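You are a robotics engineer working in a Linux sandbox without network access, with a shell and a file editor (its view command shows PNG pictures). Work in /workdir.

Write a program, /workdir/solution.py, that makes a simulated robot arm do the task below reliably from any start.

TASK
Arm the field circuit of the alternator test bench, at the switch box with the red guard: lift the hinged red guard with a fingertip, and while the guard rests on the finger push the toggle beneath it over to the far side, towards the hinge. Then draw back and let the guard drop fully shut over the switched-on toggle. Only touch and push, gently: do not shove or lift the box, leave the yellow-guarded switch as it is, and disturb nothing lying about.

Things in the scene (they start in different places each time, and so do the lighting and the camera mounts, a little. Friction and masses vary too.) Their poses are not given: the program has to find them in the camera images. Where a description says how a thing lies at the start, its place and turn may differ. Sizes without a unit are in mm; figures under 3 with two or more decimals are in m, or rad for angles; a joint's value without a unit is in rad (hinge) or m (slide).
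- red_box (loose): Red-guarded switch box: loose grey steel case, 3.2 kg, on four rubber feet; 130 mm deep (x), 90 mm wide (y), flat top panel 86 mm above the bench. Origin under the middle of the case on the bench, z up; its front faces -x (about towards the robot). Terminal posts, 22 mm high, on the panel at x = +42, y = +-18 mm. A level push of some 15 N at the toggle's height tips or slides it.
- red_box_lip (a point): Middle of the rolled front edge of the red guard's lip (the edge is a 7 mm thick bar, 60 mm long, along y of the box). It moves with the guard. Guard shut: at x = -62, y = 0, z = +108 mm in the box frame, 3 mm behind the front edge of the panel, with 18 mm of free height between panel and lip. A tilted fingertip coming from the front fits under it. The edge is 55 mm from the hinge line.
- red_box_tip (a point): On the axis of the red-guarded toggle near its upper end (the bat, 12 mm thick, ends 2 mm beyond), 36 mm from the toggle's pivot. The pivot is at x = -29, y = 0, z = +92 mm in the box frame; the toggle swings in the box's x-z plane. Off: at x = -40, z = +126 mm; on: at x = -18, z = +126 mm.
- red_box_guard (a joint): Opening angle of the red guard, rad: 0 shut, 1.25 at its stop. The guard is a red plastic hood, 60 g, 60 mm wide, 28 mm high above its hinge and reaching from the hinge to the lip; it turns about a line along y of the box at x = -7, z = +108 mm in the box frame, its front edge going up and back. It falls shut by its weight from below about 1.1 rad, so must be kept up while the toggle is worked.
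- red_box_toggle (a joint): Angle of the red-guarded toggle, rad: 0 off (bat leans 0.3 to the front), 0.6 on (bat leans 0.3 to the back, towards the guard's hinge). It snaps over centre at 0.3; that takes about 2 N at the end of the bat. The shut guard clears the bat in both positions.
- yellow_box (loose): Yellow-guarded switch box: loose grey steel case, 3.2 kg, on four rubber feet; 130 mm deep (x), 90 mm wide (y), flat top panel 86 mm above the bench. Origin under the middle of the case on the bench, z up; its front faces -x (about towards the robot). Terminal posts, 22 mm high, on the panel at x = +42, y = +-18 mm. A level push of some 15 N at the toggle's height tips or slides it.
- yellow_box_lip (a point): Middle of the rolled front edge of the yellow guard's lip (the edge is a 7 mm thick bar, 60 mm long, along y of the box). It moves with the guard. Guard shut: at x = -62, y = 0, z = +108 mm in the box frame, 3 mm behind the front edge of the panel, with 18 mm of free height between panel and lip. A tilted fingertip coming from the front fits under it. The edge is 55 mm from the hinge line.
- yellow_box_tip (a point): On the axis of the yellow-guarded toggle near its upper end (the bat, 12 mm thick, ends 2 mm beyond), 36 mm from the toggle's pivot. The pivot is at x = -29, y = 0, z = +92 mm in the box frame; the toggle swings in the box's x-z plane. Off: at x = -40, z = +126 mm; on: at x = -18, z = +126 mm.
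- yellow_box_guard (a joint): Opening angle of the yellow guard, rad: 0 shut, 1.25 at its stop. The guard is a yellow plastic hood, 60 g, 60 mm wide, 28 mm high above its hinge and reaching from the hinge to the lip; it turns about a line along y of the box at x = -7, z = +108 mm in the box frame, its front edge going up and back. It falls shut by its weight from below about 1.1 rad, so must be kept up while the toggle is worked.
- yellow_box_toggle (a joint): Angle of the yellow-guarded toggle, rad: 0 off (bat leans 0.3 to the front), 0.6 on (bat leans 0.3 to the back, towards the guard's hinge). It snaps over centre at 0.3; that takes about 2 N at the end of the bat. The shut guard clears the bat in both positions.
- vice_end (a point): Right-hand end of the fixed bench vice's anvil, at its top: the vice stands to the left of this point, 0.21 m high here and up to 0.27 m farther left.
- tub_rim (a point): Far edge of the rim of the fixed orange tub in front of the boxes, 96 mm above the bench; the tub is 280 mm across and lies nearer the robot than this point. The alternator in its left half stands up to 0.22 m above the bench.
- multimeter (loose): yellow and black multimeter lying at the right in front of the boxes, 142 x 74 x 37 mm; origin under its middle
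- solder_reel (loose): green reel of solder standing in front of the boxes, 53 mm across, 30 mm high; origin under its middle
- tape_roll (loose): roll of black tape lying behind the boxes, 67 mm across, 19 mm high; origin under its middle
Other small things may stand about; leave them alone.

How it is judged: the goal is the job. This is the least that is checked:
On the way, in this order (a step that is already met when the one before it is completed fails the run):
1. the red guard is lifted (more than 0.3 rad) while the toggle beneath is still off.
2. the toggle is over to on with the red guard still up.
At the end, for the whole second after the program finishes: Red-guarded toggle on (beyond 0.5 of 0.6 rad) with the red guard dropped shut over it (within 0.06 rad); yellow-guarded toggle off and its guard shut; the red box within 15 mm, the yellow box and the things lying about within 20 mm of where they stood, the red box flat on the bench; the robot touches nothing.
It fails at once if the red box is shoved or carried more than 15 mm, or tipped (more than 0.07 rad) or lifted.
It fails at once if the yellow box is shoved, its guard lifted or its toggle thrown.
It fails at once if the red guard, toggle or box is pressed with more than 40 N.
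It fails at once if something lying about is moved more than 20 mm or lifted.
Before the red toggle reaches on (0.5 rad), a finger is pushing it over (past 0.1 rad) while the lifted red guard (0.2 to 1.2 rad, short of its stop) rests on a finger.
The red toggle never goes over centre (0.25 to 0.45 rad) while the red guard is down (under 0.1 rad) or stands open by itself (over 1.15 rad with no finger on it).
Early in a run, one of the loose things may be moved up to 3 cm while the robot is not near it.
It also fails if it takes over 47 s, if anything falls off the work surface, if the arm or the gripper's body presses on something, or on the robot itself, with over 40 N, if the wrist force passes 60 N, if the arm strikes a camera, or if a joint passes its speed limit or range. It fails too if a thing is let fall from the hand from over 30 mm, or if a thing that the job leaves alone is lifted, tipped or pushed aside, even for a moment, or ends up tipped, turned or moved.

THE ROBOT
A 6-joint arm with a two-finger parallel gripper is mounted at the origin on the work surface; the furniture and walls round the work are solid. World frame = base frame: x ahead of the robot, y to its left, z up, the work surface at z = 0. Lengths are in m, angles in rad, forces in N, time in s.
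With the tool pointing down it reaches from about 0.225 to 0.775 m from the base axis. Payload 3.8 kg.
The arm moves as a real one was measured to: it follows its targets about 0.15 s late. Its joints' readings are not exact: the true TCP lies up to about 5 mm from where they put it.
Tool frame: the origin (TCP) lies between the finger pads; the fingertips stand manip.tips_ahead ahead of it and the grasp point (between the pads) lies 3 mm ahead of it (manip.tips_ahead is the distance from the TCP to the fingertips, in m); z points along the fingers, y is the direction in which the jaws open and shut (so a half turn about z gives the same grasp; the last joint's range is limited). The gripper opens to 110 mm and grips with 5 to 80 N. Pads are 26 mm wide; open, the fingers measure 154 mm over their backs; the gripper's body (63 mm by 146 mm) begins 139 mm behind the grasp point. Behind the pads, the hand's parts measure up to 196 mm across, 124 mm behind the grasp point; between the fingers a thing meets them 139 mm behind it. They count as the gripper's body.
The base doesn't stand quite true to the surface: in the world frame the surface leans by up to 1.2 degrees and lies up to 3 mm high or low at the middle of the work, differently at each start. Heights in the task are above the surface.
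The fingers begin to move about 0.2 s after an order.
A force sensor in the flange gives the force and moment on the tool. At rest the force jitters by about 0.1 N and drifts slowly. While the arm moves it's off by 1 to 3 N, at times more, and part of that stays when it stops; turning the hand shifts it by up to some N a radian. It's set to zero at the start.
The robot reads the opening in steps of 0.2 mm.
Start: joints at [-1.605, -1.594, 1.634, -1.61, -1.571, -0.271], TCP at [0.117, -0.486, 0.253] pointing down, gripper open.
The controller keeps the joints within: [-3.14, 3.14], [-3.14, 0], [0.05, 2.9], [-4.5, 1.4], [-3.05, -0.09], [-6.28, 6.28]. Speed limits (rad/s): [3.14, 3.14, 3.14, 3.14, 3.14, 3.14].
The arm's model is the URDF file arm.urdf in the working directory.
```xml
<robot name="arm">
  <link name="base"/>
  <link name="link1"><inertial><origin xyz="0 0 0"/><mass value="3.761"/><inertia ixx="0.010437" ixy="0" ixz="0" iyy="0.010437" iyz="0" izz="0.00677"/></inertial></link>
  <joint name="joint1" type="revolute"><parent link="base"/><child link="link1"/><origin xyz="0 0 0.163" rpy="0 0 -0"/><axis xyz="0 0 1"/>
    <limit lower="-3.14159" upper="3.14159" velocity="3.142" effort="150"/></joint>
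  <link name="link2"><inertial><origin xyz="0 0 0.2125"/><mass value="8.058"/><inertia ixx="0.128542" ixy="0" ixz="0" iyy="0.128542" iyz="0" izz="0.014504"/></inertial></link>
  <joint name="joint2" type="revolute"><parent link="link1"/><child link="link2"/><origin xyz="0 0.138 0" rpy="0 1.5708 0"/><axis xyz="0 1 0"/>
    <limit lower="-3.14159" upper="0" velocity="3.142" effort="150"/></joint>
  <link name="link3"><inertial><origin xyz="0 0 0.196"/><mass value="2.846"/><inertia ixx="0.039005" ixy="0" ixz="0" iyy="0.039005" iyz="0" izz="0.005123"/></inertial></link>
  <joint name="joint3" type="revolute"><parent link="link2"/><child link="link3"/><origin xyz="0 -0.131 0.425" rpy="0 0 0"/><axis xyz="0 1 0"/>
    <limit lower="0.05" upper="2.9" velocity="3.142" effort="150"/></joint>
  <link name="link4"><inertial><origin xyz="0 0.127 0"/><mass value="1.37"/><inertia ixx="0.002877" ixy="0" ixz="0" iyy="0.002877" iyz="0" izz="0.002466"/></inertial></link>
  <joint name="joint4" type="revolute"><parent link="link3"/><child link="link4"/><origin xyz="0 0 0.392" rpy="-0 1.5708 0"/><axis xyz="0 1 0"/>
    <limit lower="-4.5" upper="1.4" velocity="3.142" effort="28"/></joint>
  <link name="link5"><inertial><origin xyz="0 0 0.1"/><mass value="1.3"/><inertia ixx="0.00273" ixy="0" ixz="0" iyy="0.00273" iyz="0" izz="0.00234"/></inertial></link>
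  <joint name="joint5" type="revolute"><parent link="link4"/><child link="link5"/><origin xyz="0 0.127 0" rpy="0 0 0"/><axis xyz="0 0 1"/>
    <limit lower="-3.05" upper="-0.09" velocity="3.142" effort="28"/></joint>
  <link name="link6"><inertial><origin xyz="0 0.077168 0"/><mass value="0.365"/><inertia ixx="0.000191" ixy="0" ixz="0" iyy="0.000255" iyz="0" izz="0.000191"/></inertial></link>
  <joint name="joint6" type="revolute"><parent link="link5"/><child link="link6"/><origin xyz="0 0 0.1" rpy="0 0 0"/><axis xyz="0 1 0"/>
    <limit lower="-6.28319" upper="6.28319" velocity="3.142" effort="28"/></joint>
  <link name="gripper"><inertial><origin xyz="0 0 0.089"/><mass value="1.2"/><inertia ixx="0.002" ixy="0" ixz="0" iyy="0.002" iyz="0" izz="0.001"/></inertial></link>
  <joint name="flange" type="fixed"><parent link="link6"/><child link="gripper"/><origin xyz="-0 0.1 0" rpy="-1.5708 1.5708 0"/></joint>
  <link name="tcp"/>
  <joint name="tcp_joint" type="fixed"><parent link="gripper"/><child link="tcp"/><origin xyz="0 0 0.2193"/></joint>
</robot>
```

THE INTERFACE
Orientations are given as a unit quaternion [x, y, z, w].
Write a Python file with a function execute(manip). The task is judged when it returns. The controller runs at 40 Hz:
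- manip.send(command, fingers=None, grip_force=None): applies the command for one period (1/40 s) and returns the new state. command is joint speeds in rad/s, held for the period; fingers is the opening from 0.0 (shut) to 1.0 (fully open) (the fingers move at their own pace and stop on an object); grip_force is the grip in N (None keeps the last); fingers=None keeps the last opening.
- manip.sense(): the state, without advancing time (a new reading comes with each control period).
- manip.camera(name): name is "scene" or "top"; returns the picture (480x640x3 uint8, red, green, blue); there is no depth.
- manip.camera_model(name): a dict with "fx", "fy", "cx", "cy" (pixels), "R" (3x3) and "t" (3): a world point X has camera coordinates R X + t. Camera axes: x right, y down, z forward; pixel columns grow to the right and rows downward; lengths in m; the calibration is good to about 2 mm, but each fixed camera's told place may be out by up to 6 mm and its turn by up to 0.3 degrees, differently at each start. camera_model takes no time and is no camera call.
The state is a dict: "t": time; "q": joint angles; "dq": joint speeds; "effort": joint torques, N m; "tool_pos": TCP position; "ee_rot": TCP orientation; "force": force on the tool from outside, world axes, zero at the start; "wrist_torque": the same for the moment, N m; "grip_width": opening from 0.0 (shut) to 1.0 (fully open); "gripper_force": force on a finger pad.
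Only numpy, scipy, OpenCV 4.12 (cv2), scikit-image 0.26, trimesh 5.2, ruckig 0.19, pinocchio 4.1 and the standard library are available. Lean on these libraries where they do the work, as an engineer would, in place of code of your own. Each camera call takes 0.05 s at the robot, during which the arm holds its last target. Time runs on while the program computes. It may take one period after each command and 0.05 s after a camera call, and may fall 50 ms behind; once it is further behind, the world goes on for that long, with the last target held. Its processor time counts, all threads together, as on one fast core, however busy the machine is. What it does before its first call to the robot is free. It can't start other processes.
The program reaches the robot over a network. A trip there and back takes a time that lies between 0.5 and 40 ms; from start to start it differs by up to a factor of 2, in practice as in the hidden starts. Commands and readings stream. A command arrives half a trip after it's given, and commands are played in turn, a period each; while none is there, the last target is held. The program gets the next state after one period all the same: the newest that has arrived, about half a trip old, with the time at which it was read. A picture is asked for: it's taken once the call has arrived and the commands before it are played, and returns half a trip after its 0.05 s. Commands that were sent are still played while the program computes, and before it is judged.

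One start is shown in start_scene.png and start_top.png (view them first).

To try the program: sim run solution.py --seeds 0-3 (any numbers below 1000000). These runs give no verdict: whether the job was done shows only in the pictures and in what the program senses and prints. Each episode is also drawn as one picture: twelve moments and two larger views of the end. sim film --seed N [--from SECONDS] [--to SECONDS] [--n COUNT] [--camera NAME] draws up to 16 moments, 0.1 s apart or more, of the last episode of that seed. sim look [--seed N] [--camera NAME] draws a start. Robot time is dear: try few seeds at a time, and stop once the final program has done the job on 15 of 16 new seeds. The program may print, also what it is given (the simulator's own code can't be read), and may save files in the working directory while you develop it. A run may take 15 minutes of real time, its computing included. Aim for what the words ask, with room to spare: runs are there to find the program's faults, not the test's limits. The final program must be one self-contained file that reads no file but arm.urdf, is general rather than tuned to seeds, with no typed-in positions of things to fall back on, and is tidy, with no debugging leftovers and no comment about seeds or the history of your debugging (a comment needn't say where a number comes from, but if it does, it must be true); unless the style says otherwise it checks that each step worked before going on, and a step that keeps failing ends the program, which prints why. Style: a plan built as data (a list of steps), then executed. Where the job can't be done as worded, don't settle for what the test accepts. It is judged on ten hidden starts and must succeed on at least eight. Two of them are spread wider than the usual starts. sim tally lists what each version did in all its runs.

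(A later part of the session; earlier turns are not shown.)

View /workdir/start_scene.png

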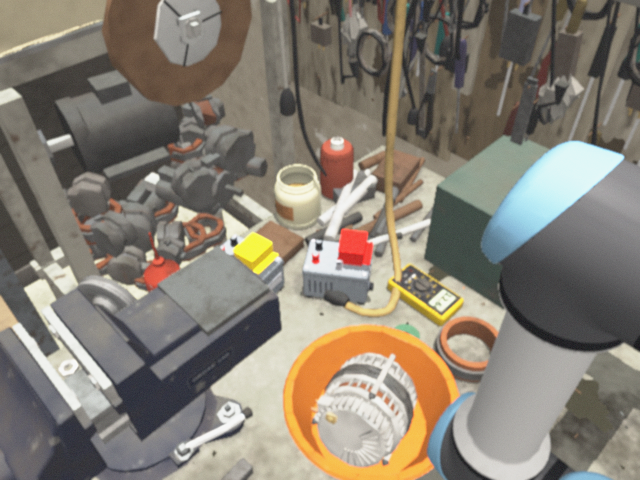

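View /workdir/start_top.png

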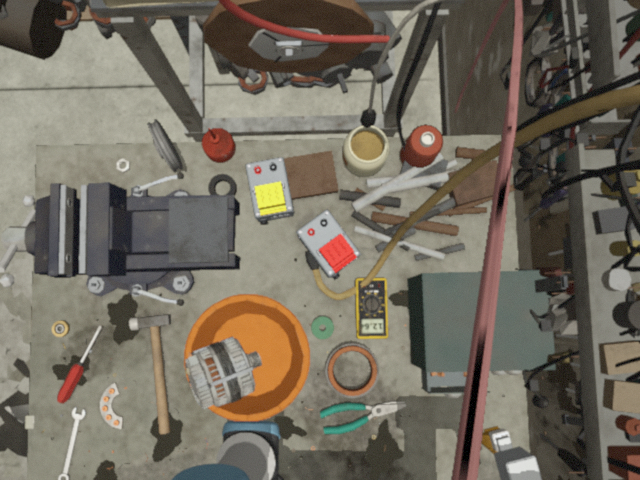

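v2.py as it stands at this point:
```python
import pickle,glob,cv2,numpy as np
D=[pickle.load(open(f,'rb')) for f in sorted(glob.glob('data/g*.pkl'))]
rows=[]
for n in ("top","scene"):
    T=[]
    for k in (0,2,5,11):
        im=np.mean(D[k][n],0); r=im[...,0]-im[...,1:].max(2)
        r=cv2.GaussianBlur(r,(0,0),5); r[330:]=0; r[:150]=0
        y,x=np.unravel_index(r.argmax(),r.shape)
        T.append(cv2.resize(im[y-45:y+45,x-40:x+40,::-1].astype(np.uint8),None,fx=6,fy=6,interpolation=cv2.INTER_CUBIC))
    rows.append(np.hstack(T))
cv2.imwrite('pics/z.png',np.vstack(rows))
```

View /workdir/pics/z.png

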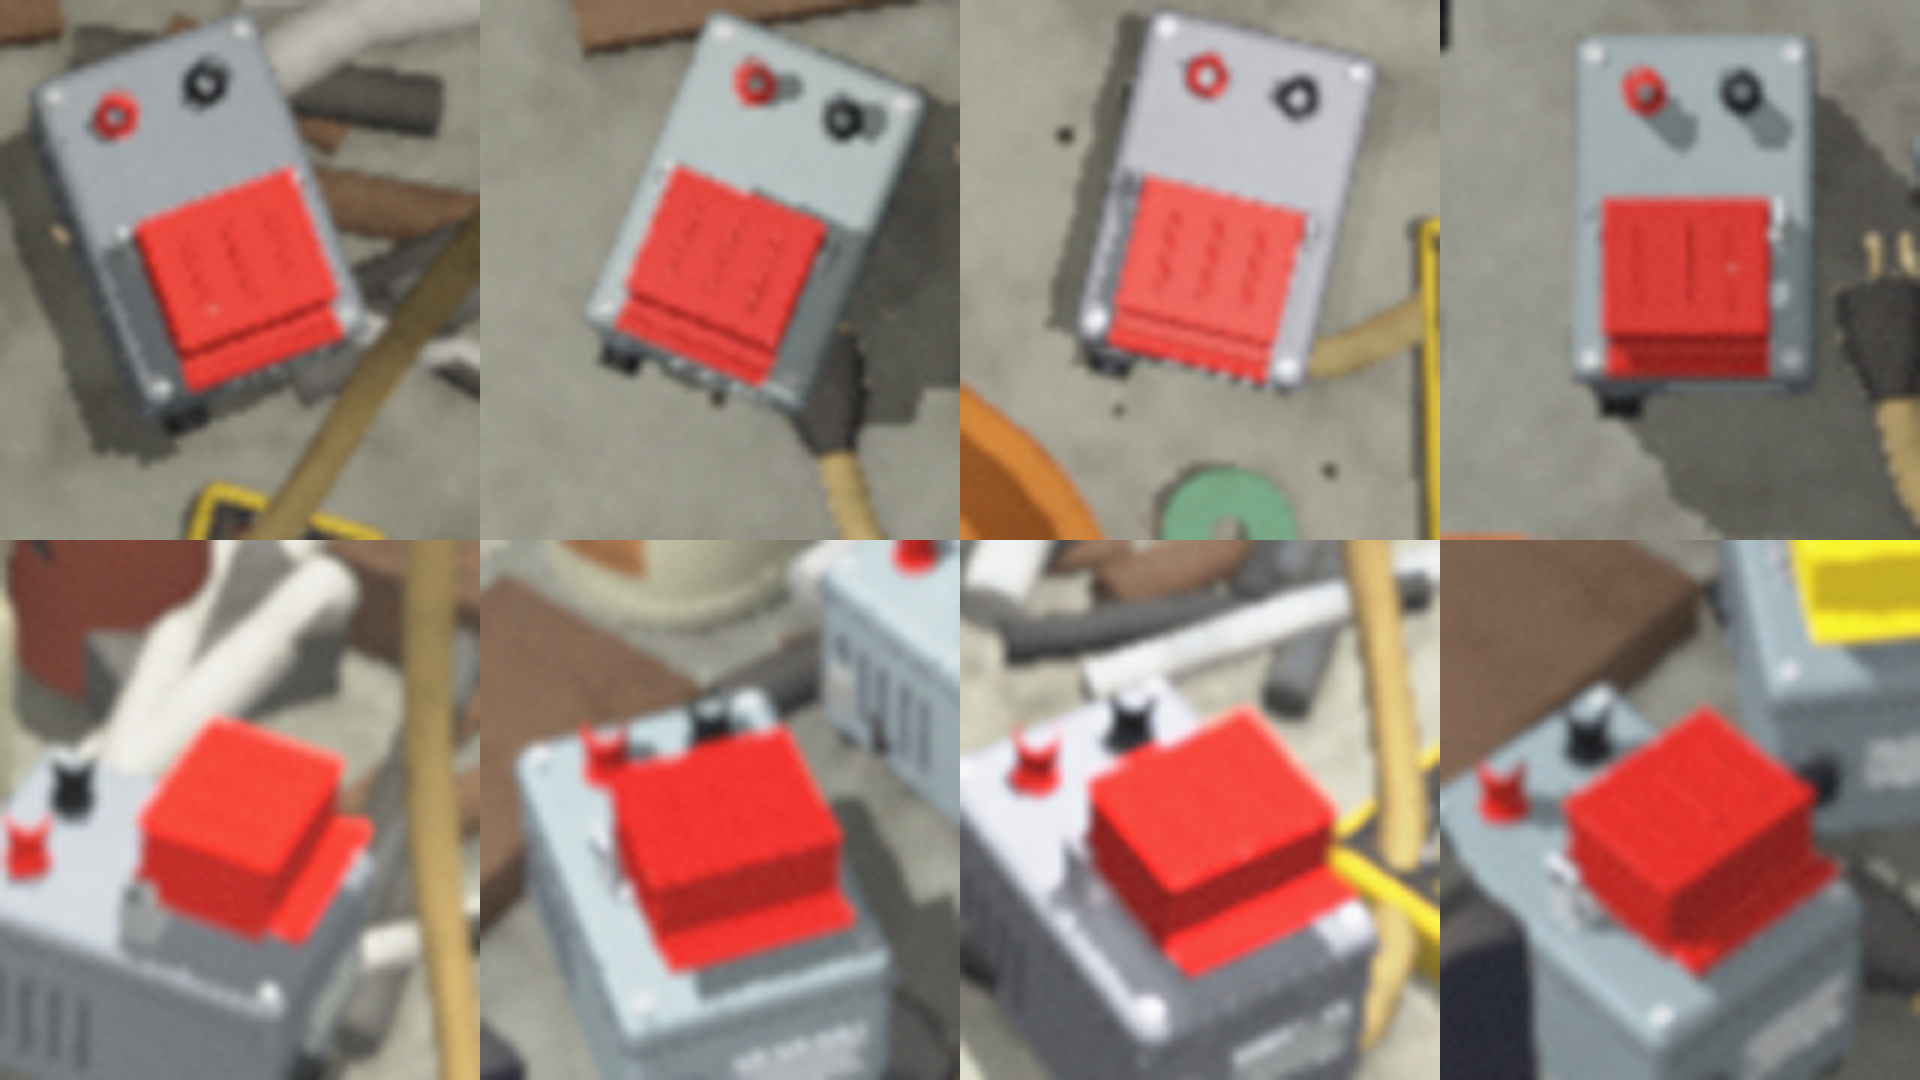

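```bash
cd /workdir; cat > base.py <<'E'
import numpy as np, cv2, pickle, time, os
import pinocchio as pin
from scipy.spatial.transform import Rotation as Rot
M=pin.buildModelFromUrdf("arm.urdf"); Dt=M.createData(); F=M.getFrameId("tcp")
def fk(q):
    pin.framesForwardKinematics(M,Dt,np.asarray(q,float)); return Dt.oMf[F].copy()
def ik(p,R,q):
    q=np.array(q,float); T=pin.SE3(R,np.array(p,float))
    for i in range(200):
        e=pin.log6(fk(q).actInv(T)).vector
        if np.linalg.norm(e)<1e-7: return q
        J=pin.computeFrameJacobian(M,Dt,q,F,pin.LOCAL)
        d=np.linalg.solve(J.T@J+1e-6*np.eye(6),J.T@e); q+=d*min(1,.3/np.abs(d).max())
    raise RuntimeError("ik")
def ori(yaw,a,roll=0):
    z=np.array([np.cos(a),0,-np.sin(a)]); y=np.array([0,-1.,0]); x=np.cross(y,z)
    return Rot.from_euler('z',yaw).as_matrix()@np.c_[x,y,z]@Rot.from_euler('z',roll).as_matrix()
Q0=np.array([-1.605, -1.594, 1.634, -1.61, -1.571, -0.271])
E
cat > e1.py <<'E'
exec(open("base.py").read())
def execute(m):
    log=[];pics=[]; q=m.sense()['q'].copy()
    def go(qt,T,f=None):
        nonlocal q
        n=int(T*40);q0=q.copy()
        for i in range(1,n+21):
            s=min(1,i/n); s=s**3*(10-15*s+6*s*s); qn=q0+(qt-q0)*s
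            st=m.send((qn-q)*40,f); q=qn; log.append((q.copy(),st))
    def snap(): pics.append((m.sense(),m.camera("scene"),m.camera("top")))
    go(ik([.117,-.486,.42],fk(q).rotation,q),1.0,0.)
    go(ik([.42,-.1,.42],ori(0,np.pi/2),q),2); snap()
    for r in (0,np.pi/2):
        go(ik([.30,.14,.56],ori(.78,.3,r),q) if False else ik([.45,.1,.5],ori(.6,.5,r),q),2.); snap()
    go(ik([.5,-.12,.22],ori(0,.8,0),q),2.); snap()
    pickle.dump((log,pics,m.camera_model("scene"),m.camera_model("top")),open("data/e1.pkl","wb"))
E
python3 -c "
exec(open('base.py').read())
print(fk(Q0))
q=ik([.42,-.1,.42],ori(0,np.pi/2),Q0);print(q)
for r in (0,1.57):
  q=ik([.45,.1,.5],ori(.6,.5,r),q);print(q,[np.round(Dt.oMi[i].translation,2) for i in range(3,7)])
q=ik([.5,-.12,.22],ori(0,.8,0),q);print(q,[np.round(Dt.oMi[i].translation,2) for i in range(3,7)])
"
```

```text
  R =
  -0.234586    0.972095  -0.0001725
   0.972095    0.234586  0.00081103
0.000828864 2.25697e-05          -1
  p =  0.117389 -0.485869  0.252828

[-0.54932776 -1.68862099  1.2841965  -1.16637726 -1.57079319  2.59226122]
[-0.89369269 -2.28110281  1.87764068 -1.30740814 -0.50541104  1.7305571 ] [array([-0.17,  0.22,  0.49]), array([ 0.06, -0.06,  0.64]), array([0.16, 0.02, 0.64]), array([ 0.22, -0.06,  0.65])]
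[-0.8936935  -2.2811047   1.87764399 -1.30741681 -0.50540789  3.30056305] [array([-0.17,  0.22,  0.49]), array([ 0.06, -0.06,  0.64]), array([0.16, 0.02, 0.64]), array([ 0.22, -0.06,  0.65])]
[-0.86721783 -1.99168584  2.39835951 -2.53846331 -1.01070507  2.43970246] [array([-0.11,  0.14,  0.55]), array([ 0.13, -0.14,  0.4 ]), array([ 0.22, -0.06,  0.4 ]), array([ 0.28, -0.12,  0.45])]
```

```bash
cd /workdir; sed -i 's/y=np.array(\[0,-1.,0\])/y=np.array([0,1.,0])/' base.py; sed -i 's/ik(\[.45,.1,.5\],ori(.6,.5,r),q)/ik([.42,.06,.5],ori(.4,.7,r),q)/' e1.py; sim run e1.py --seeds 2; ls pics; python3 -c "
import pickle,cv2,numpy as np
l,p,a,b=pickle.load(open('data/e1.pkl','rb'))
cv2.imwrite('pics/z.png',np.vstack([np.hstack([x[k][...,::-1] for x in p[1:]]) for k in (1,2)]))
for x in p: print(x[0]['force'],x[0]['grip_width'],x[0]['tool_pos'])
"
```

View /workdir/pics/z.png

```text
seed 2: ran (13.27 s)
  peaks (forces smoothed over 0.04 s; joint_speed as a share of its limit): {'wrist_N': 1.38, 'joint_speed': 0.46}
seed 2 drawn, picture: /workdir/pics/film_13_2.png
1 run
film_13_2.png
look_1.png
m_scene.png
m_top.png
z.png
[-0.38284079  1.59677837  0.377234  ] 0.004018099547511312 [ 0.41998975 -0.10000649  0.42002087]
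[-1.66374837  1.35596309  0.36428934] 0.004018099547511312 [0.41999526 0.05998958 0.5000161 ]
[-0.63872258 -0.68506679  0.58930603] 0.004018099547511312 [0.41999971 0.05999223 0.50001128]
[-1.12630952  1.83845096  0.90112826] 0.004018099547511312 [ 0.49999376 -0.12001163  0.2200023 ]
```

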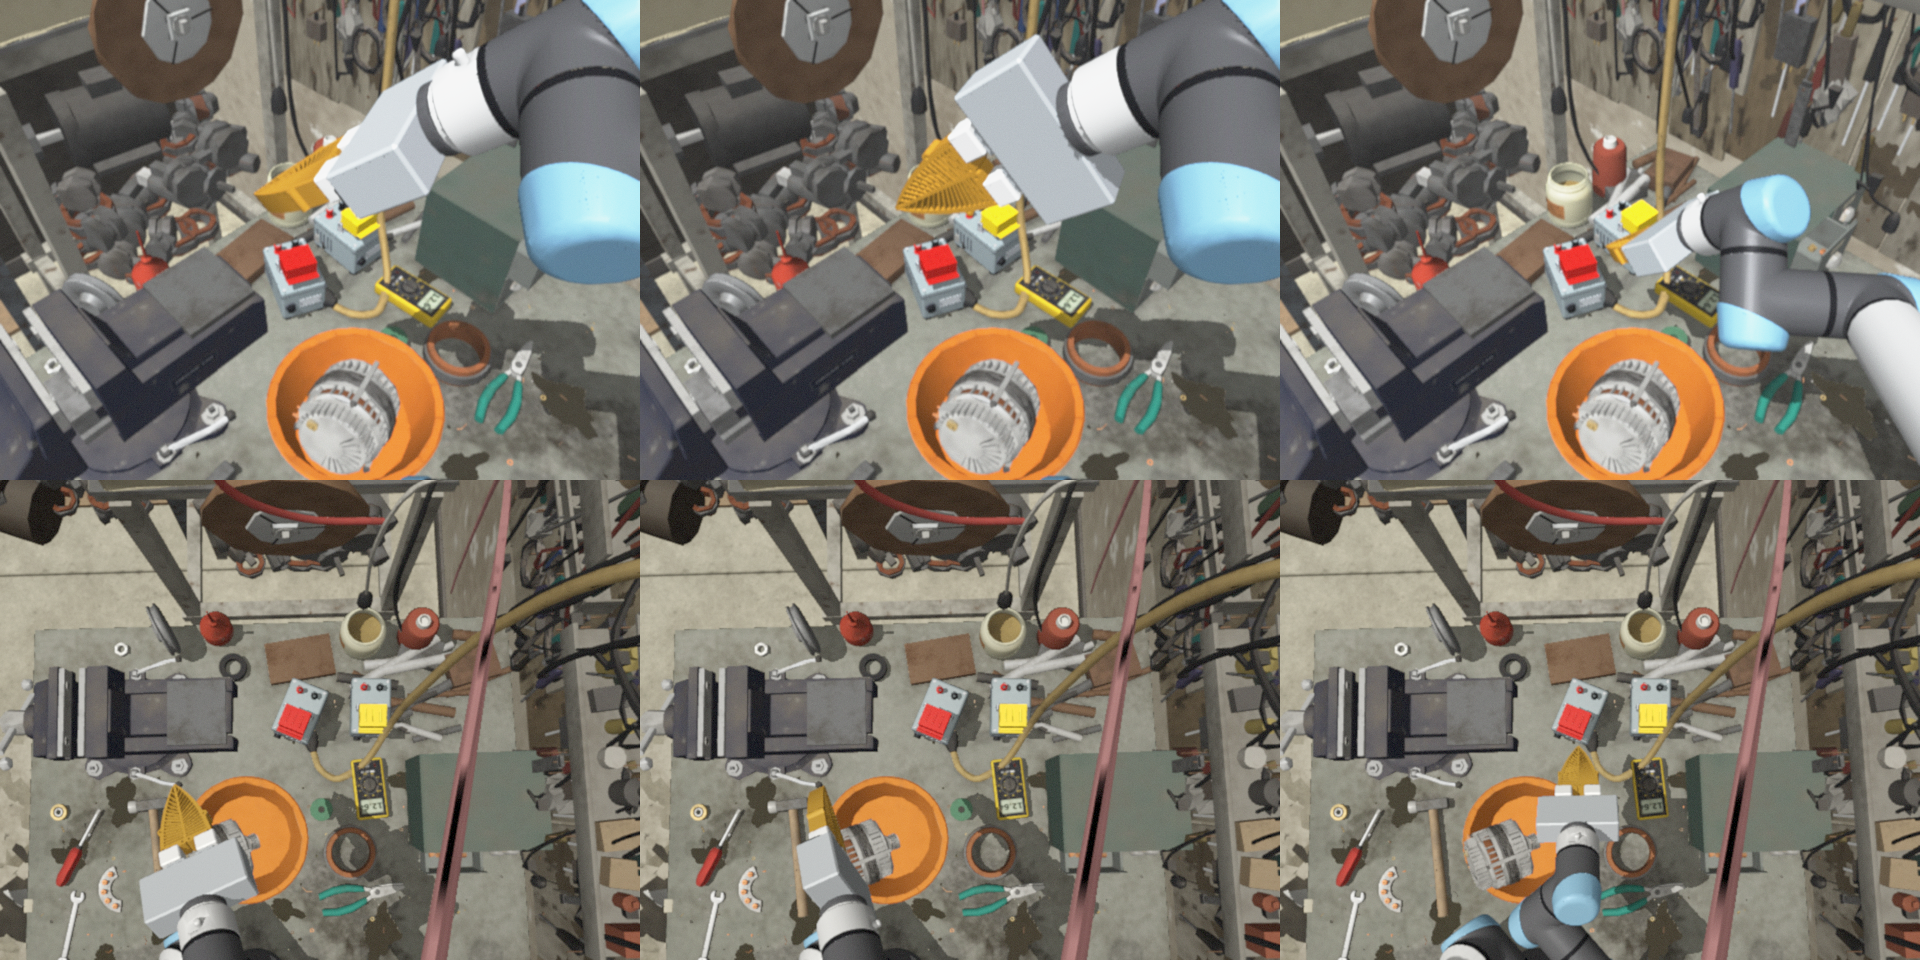

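```bash
cd /workdir; cat > v3.py <<'E'
exec(open("base.py").read())
l,p,a,b=pickle.load(open('data/e1.pkl','rb'))
rows=[]
for k,c in((1,a),(2,b)):
    T=[]
    for x in p[1:]:
        X=fk(x[0]['q'])
        def pr(P):
            v=c['R']@(X.act(np.array(P)))+c['t']; return np.array([c['fx']*v[0]/v[2]+c['cx'],c['fy']*v[1]/v[2]+c['cy']])
        u=np.round(pr([0,0,-.02])).astype(int)-50
        im=cv2.resize(x[k][u[1]:u[1]+100,u[0]:u[0]+100,::-1],None,fx=6,fy=6,interpolation=cv2.INTER_CUBIC)
        for z in (.022,0,-.02,-.04,-.06):
            for P in ([0,0,z],[.013,0,z],[-.013,0,z],[0,.01,z],[0,-.01,z]):
                cv2.circle(im,tuple(((pr(P)-u+.5)*6).astype(int)),2,(255,0,0) if P[1] else (0,0,255),-1)
        T.append(im)
    rows.append(np.hstack(T))
cv2.imwrite('pics/z.png',np.vstack(rows))
qc=np.array([x[0] for x in l]);qm=np.array([x[1]['q'] for x in l]);f=np.array([x[1]['force'] for x in l])
for d in range(3,10): print(d,np.abs(qc[:-d]-qm[d:]).mean())
print(np.round(f[::8],2))
E
python3 v3.py
```

View /workdir/pics/z.png

View /workdir/pics/film_13_2.png

```text
3 0.011055502809971073
4 0.007085685120196086
5 0.0031576539960363284
6 0.0015051753531999754
7 0.005091764241706189
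8 0.009064571248905915
9 0.01309428943457067
[[-0.02  0.08 -0.03]
 [-0.1   0.45 -0.88]
 [-0.58 -0.49 -2.55]
 [-0.39  0.22  0.18]
 [ 0.55 -0.11  1.75]
 [ 0.16  0.02  1.33]
 [-0.26 -0.26  0.12]
 [-0.08 -0.38  0.08]
 [-0.23 -0.41 -0.33]
 [-0.63 -0.45 -0.53]
 [-1.66  0.09 -0.23]
 [-0.95  0.3  -0.75]
 [-0.76  1.06  0.72]
 [ 0.51 -0.25  0.14]
 [-1.16  1.03 -1.62]
 [ 0.76  1.6  -0.28]
 [ 0.25  1.74 -0.15]
 [-0.45  2.11  0.14]
 [-0.19  1.31  0.16]
 [-0.34  1.49  0.33]
 [-0.48  1.44  0.27]
 [ 0.21  1.49  0.16]
 [-0.42  1.15  0.21]
 [ 0.28  1.15  0.33]
 [-0.23  1.06 -0.07]
 [-1.49  0.75  0.26]
 [-1.44  1.76  0.21]
 [-2.82  1.71  1.1 ]
 [-1.22  1.49  0.8 ]
 [-2.23  1.68  0.38]
 [-2.07  1.77  0.36]
 [-1.58  1.47  0.35]
 [-1.47  1.41  0.38]
 [-1.63  1.53  0.46]
 [-1.57  1.58  0.47]
 [-1.92  1.26  0.71]
 [-1.42  1.27  0.57]
 [-0.48  0.92  0.88]
 [-2.13  0.22  1.05]
 [-1.18  0.57  1.73]
 [-0.77  0.16  0.29]
 [ 0.17 -0.55  0.38]
 [-0.56 -0.51  0.4 ]
 [-0.71 -0.64  0.56]
 [-0.64 -0.61  0.57]
 [-0.63 -0.65  0.34]
 [-0.85 -0.66  0.6 ]
 [-1.26 -0.21  1.12]
 [-0.71 -0.37  2.5 ]
 [-0.94  0.42  1.89]
 [-1.74  0.04  1.91]
 [-0.49  1.34  0.17]
 [-0.2   1.35  0.5 ]
 [-0.75  2.04  0.98]
 [-1.26  1.99  0.25]
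 [-1.34  1.37  0.39]
 [-1.09  1.59  0.76]
 [-1.24  1.98  0.81]]
```

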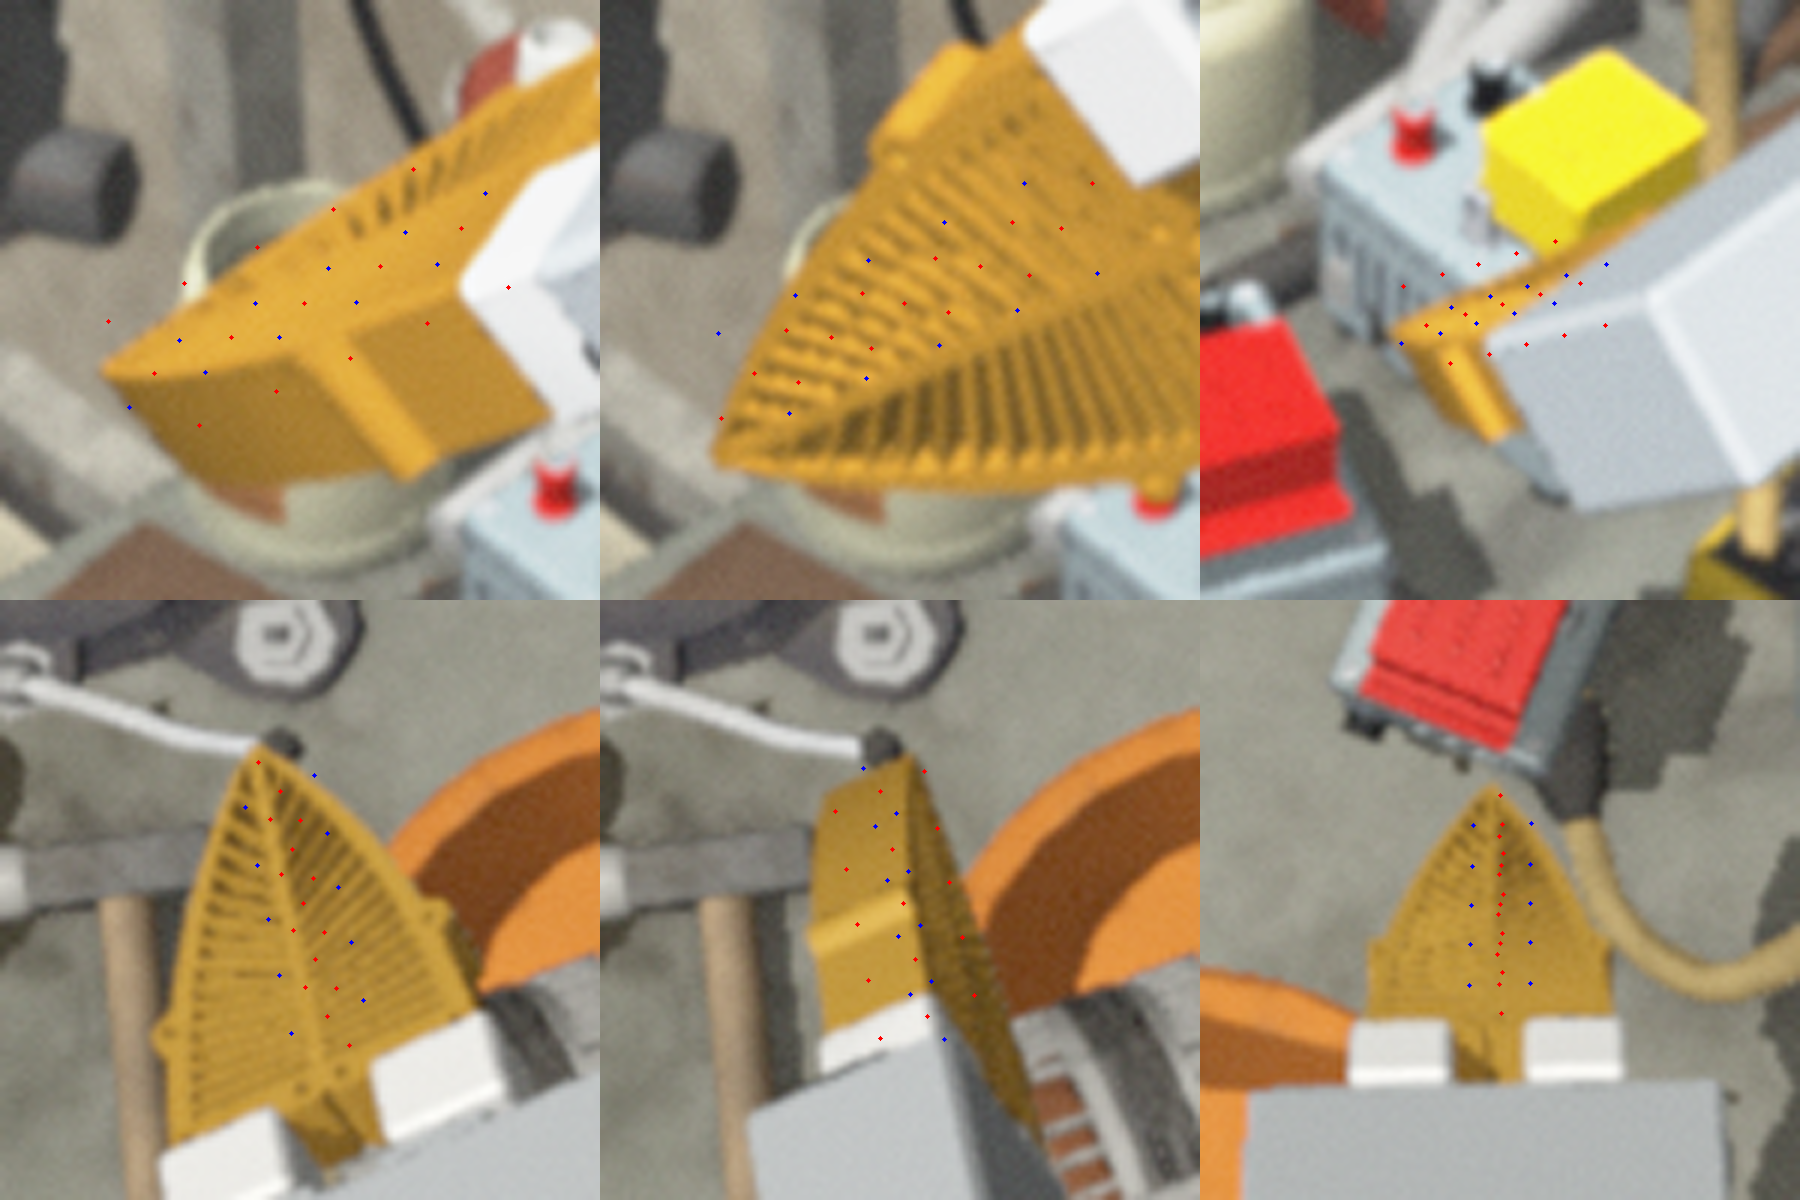

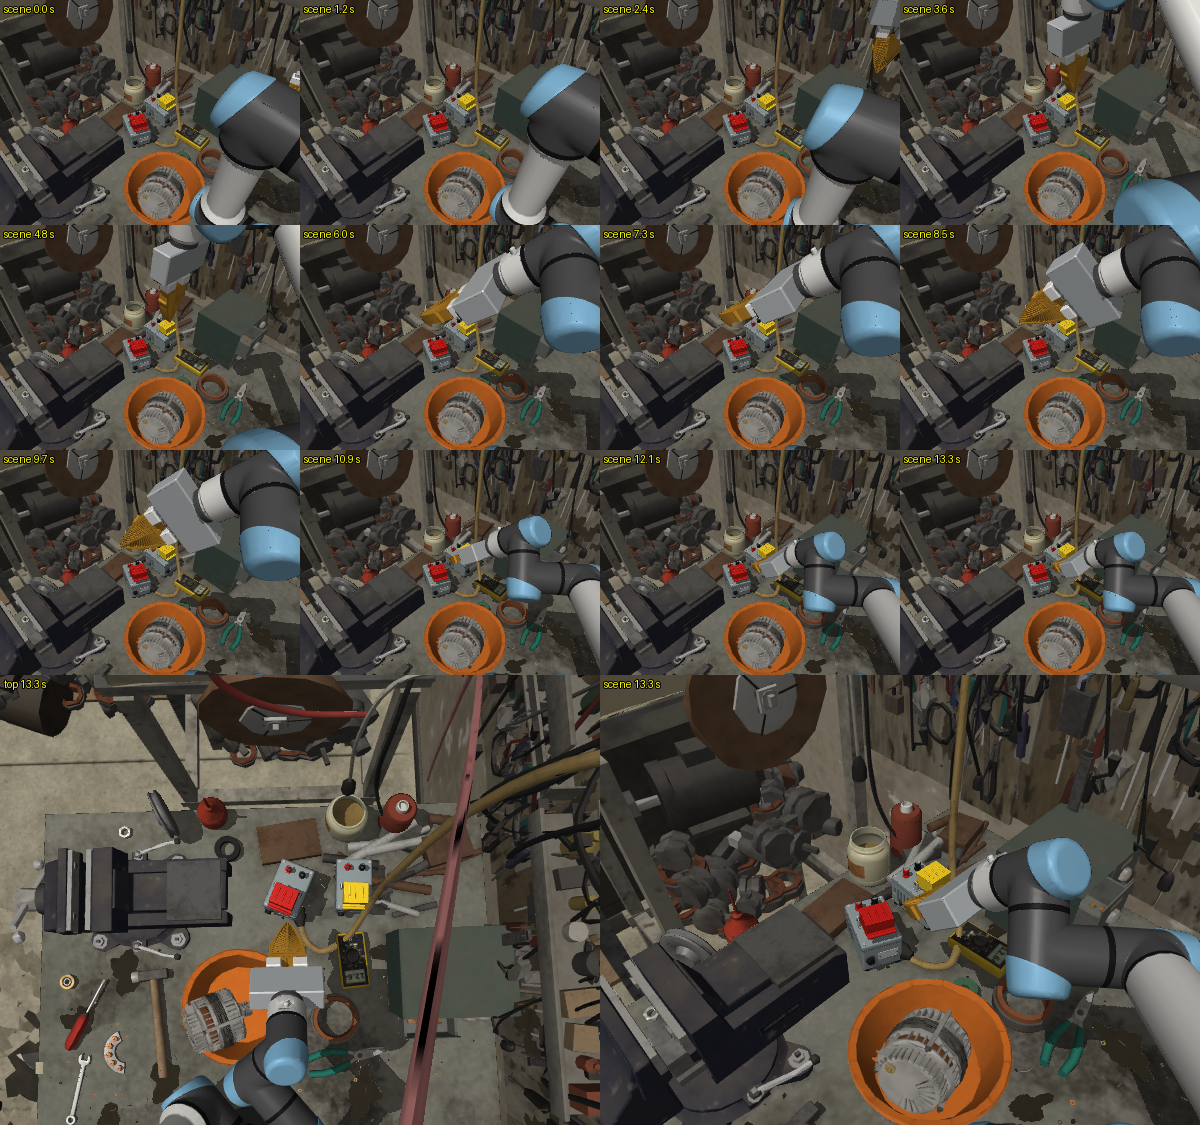

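```bash
cd /workdir; cat > per.py <<'E'
import numpy as np, cv2, itertools
from scipy.optimize import least_squares
from scipy.spatial.transform import Rotation
MM=1e-3
def cuboid(xs, ys, zs):
    return np.array(list(itertools.product(xs, ys, zs))) * MM
def rot_z(a): return Rotation.from_euler("z", a).as_matrix()
def mkparts(xb=-4,xf=-51,zb=105,w=30,pr=6,zt=136):
    ring=np.linspace(0,2*np.pi,8,endpoint=False)
    return [cuboid((xf,xb),(-w,w),(zb,zt)),cuboid((-65,xf),(-w,w),(106,110)),
      np.array([(42+pr*np.cos(a),18+pr*np.sin(a),z) for a in ring for z in (87,106)])*MM]
PARTS=mkparts()
def project(cam,P):
    v=P@cam["R"].T+cam["t"]
    return v[...,:2]/v[...,2:]*[cam["fx"],cam["fy"]]+[cam["cx"],cam["cy"]]
def unproject(cam,uv,z):
    o=-cam["R"].T@cam["t"]; d=cam["R"].T@[(uv[0]-cam["cx"])/cam["fx"],(uv[1]-cam["cy"])/cam["fy"],1]
    return o+d*(z-o[2])/d[2]
def redness(im):
    r,g,b=np.moveaxis(im.astype(np.float32),2,0)
    s=(r-g-np.abs(g-b))/(r+40)
    return np.clip((s-.15)/.25,0,1)
def silhouette(cam,parts,pix,soft=.5):
    d=np.full(len(pix),np.inf)
    for P in parts:
        uv=project(cam,P); h=uv[cv2.convexHull(uv.astype(np.float32),returnPoints=False)[:,0]]
        e=np.roll(h,-1,0)-h; n=np.c_[e[:,1],-e[:,0]]/np.linalg.norm(e,axis=1)[:,None]
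        d=np.minimum(d,(n@pix.T-(n*h).sum(1)[:,None]).max(0))
    return .5-.5*np.tanh(d/(2*soft))
E
cat > t1.py <<'E'
from per import *
import pickle,glob
D=[pickle.load(open(f,'rb')) for f in sorted(glob.glob('data/g*.pkl'))]
cv2.imwrite('pics/z.png',np.vstack([np.hstack([255*redness(np.mean(D[k][n],0)) for k in (0,6,8)]) for n in('top','scene')]))
V=[];X=[]
for d in D:
    vs=[]
    im=np.mean(d['top'],0); r=cv2.GaussianBlur(im[...,0]-im[...,1:].max(2),(0,0),5); r[300:]=0; r[:175]=0
    y,x=np.unravel_index(r.argmax(),r.shape); c=unproject(d['top_m'],(x,y),.13)
    for n in('top','scene'):
        u=project(d[n+'_m'],c+[.02,0,-.01]).astype(int); yy,xx=np.mgrid[u[1]-35:u[1]+35,u[0]-35:u[0]+35]
        vs.append((d[n+'_m'],np.c_[xx.ravel(),yy.ravel()].astype(float),redness(np.mean(d[n],0))[yy,xx].ravel()))
    V.append(vs);X.append(c)
def res(p,v,parts):
    R=rot_z(p[2]); o=np.array([p[0],p[1],0])-R@[-.033,0,0]
    return silhouette(v[0],[P@R.T+o for P in parts],v[1])-v[2]
sh=np.array([-4,-51,105,30,6,136.])
for it in range(4):
    parts=mkparts(*sh)
    S=[[min((least_squares(res,[c[0],c[1],a],args=(v,parts),x_scale=[.002,.002,.05],max_nfev=15) for a in(-.4,0,.4)),key=lambda s:s.cost) for v in vs] for vs,c in zip(V,X)]
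    sh=least_squares(lambda s:np.concatenate([res(r.x,v,mkparts(*s)) for vs,rs in zip(V,S) for v,r in zip(vs,rs)]+[[3*(s[5]-136)]]),sh,diff_step=1e-3,max_nfev=8).x;print(sh)
for a,b in S: print(np.round(a.x,3),np.round((b.x-a.x)*[1e3,1e3,57],1),round(a.cost,1),round(b.cost,1))
E
OMP_NUM_THREADS=1 python3 t1.py
```

View /workdir/pics/z.png

```text
[ -3.65533235 -52.10474196 101.58621918  29.48967349   6.50765819
 137.14027817]
[ -3.32868238 -52.03363497 100.97565265  29.41915285   6.51046167
 137.01819641]
[ -3.17834169 -51.8648038  100.69976656  29.40667582   6.51215442
 136.91243937]
[ -3.09589559 -51.75241764 100.52853393  29.40010604   6.51234968
 136.84364405]
[ 0.599 -0.255  0.337] [ 4.3 -2.7  2. ] 15.5 33.1
[ 0.655 -0.077 -0.164] [-8.  -3.6  1.2] 12.8 17.7
[ 0.591 -0.105 -0.414] [-10.6   7.    1. ] 11.0 17.5
[ 0.653 -0.087  0.222] [ 6.7 -3.1  3.5] 11.9 18.1
[ 0.534 -0.23   0.148] [0.7 7.3 1.9] 13.3 19.3
[ 0.485 -0.155 -0.26 ] [ 5.3 -0.2  1.2] 13.7 26.5
[ 0.576 -0.049 -0.082] [7.3 0.3 1.8] 11.8 20.3
[ 0.626 -0.296 -0.047] [-10.7   1.4   1.5] 16.8 95.3
[ 0.564 -0.216  0.283] [-8.2  2.1  2.4] 14.9 25.3
[ 0.486 -0.157  0.008] [ 7.4 -0.4  1.4] 14.3 24.3
[ 0.553 -0.078 -0.172] [ 1.7 -3.2  1.9] 11.9 19.2
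[ 0.549 -0.07   0.009] [1.5 2.2 1.5] 12.7 18.7
[ WARN:0@0.566] global loadsave.cpp:1063 imwrite_ Unsupported depth image for selected encoder is fallbacked to CV_8U.
```

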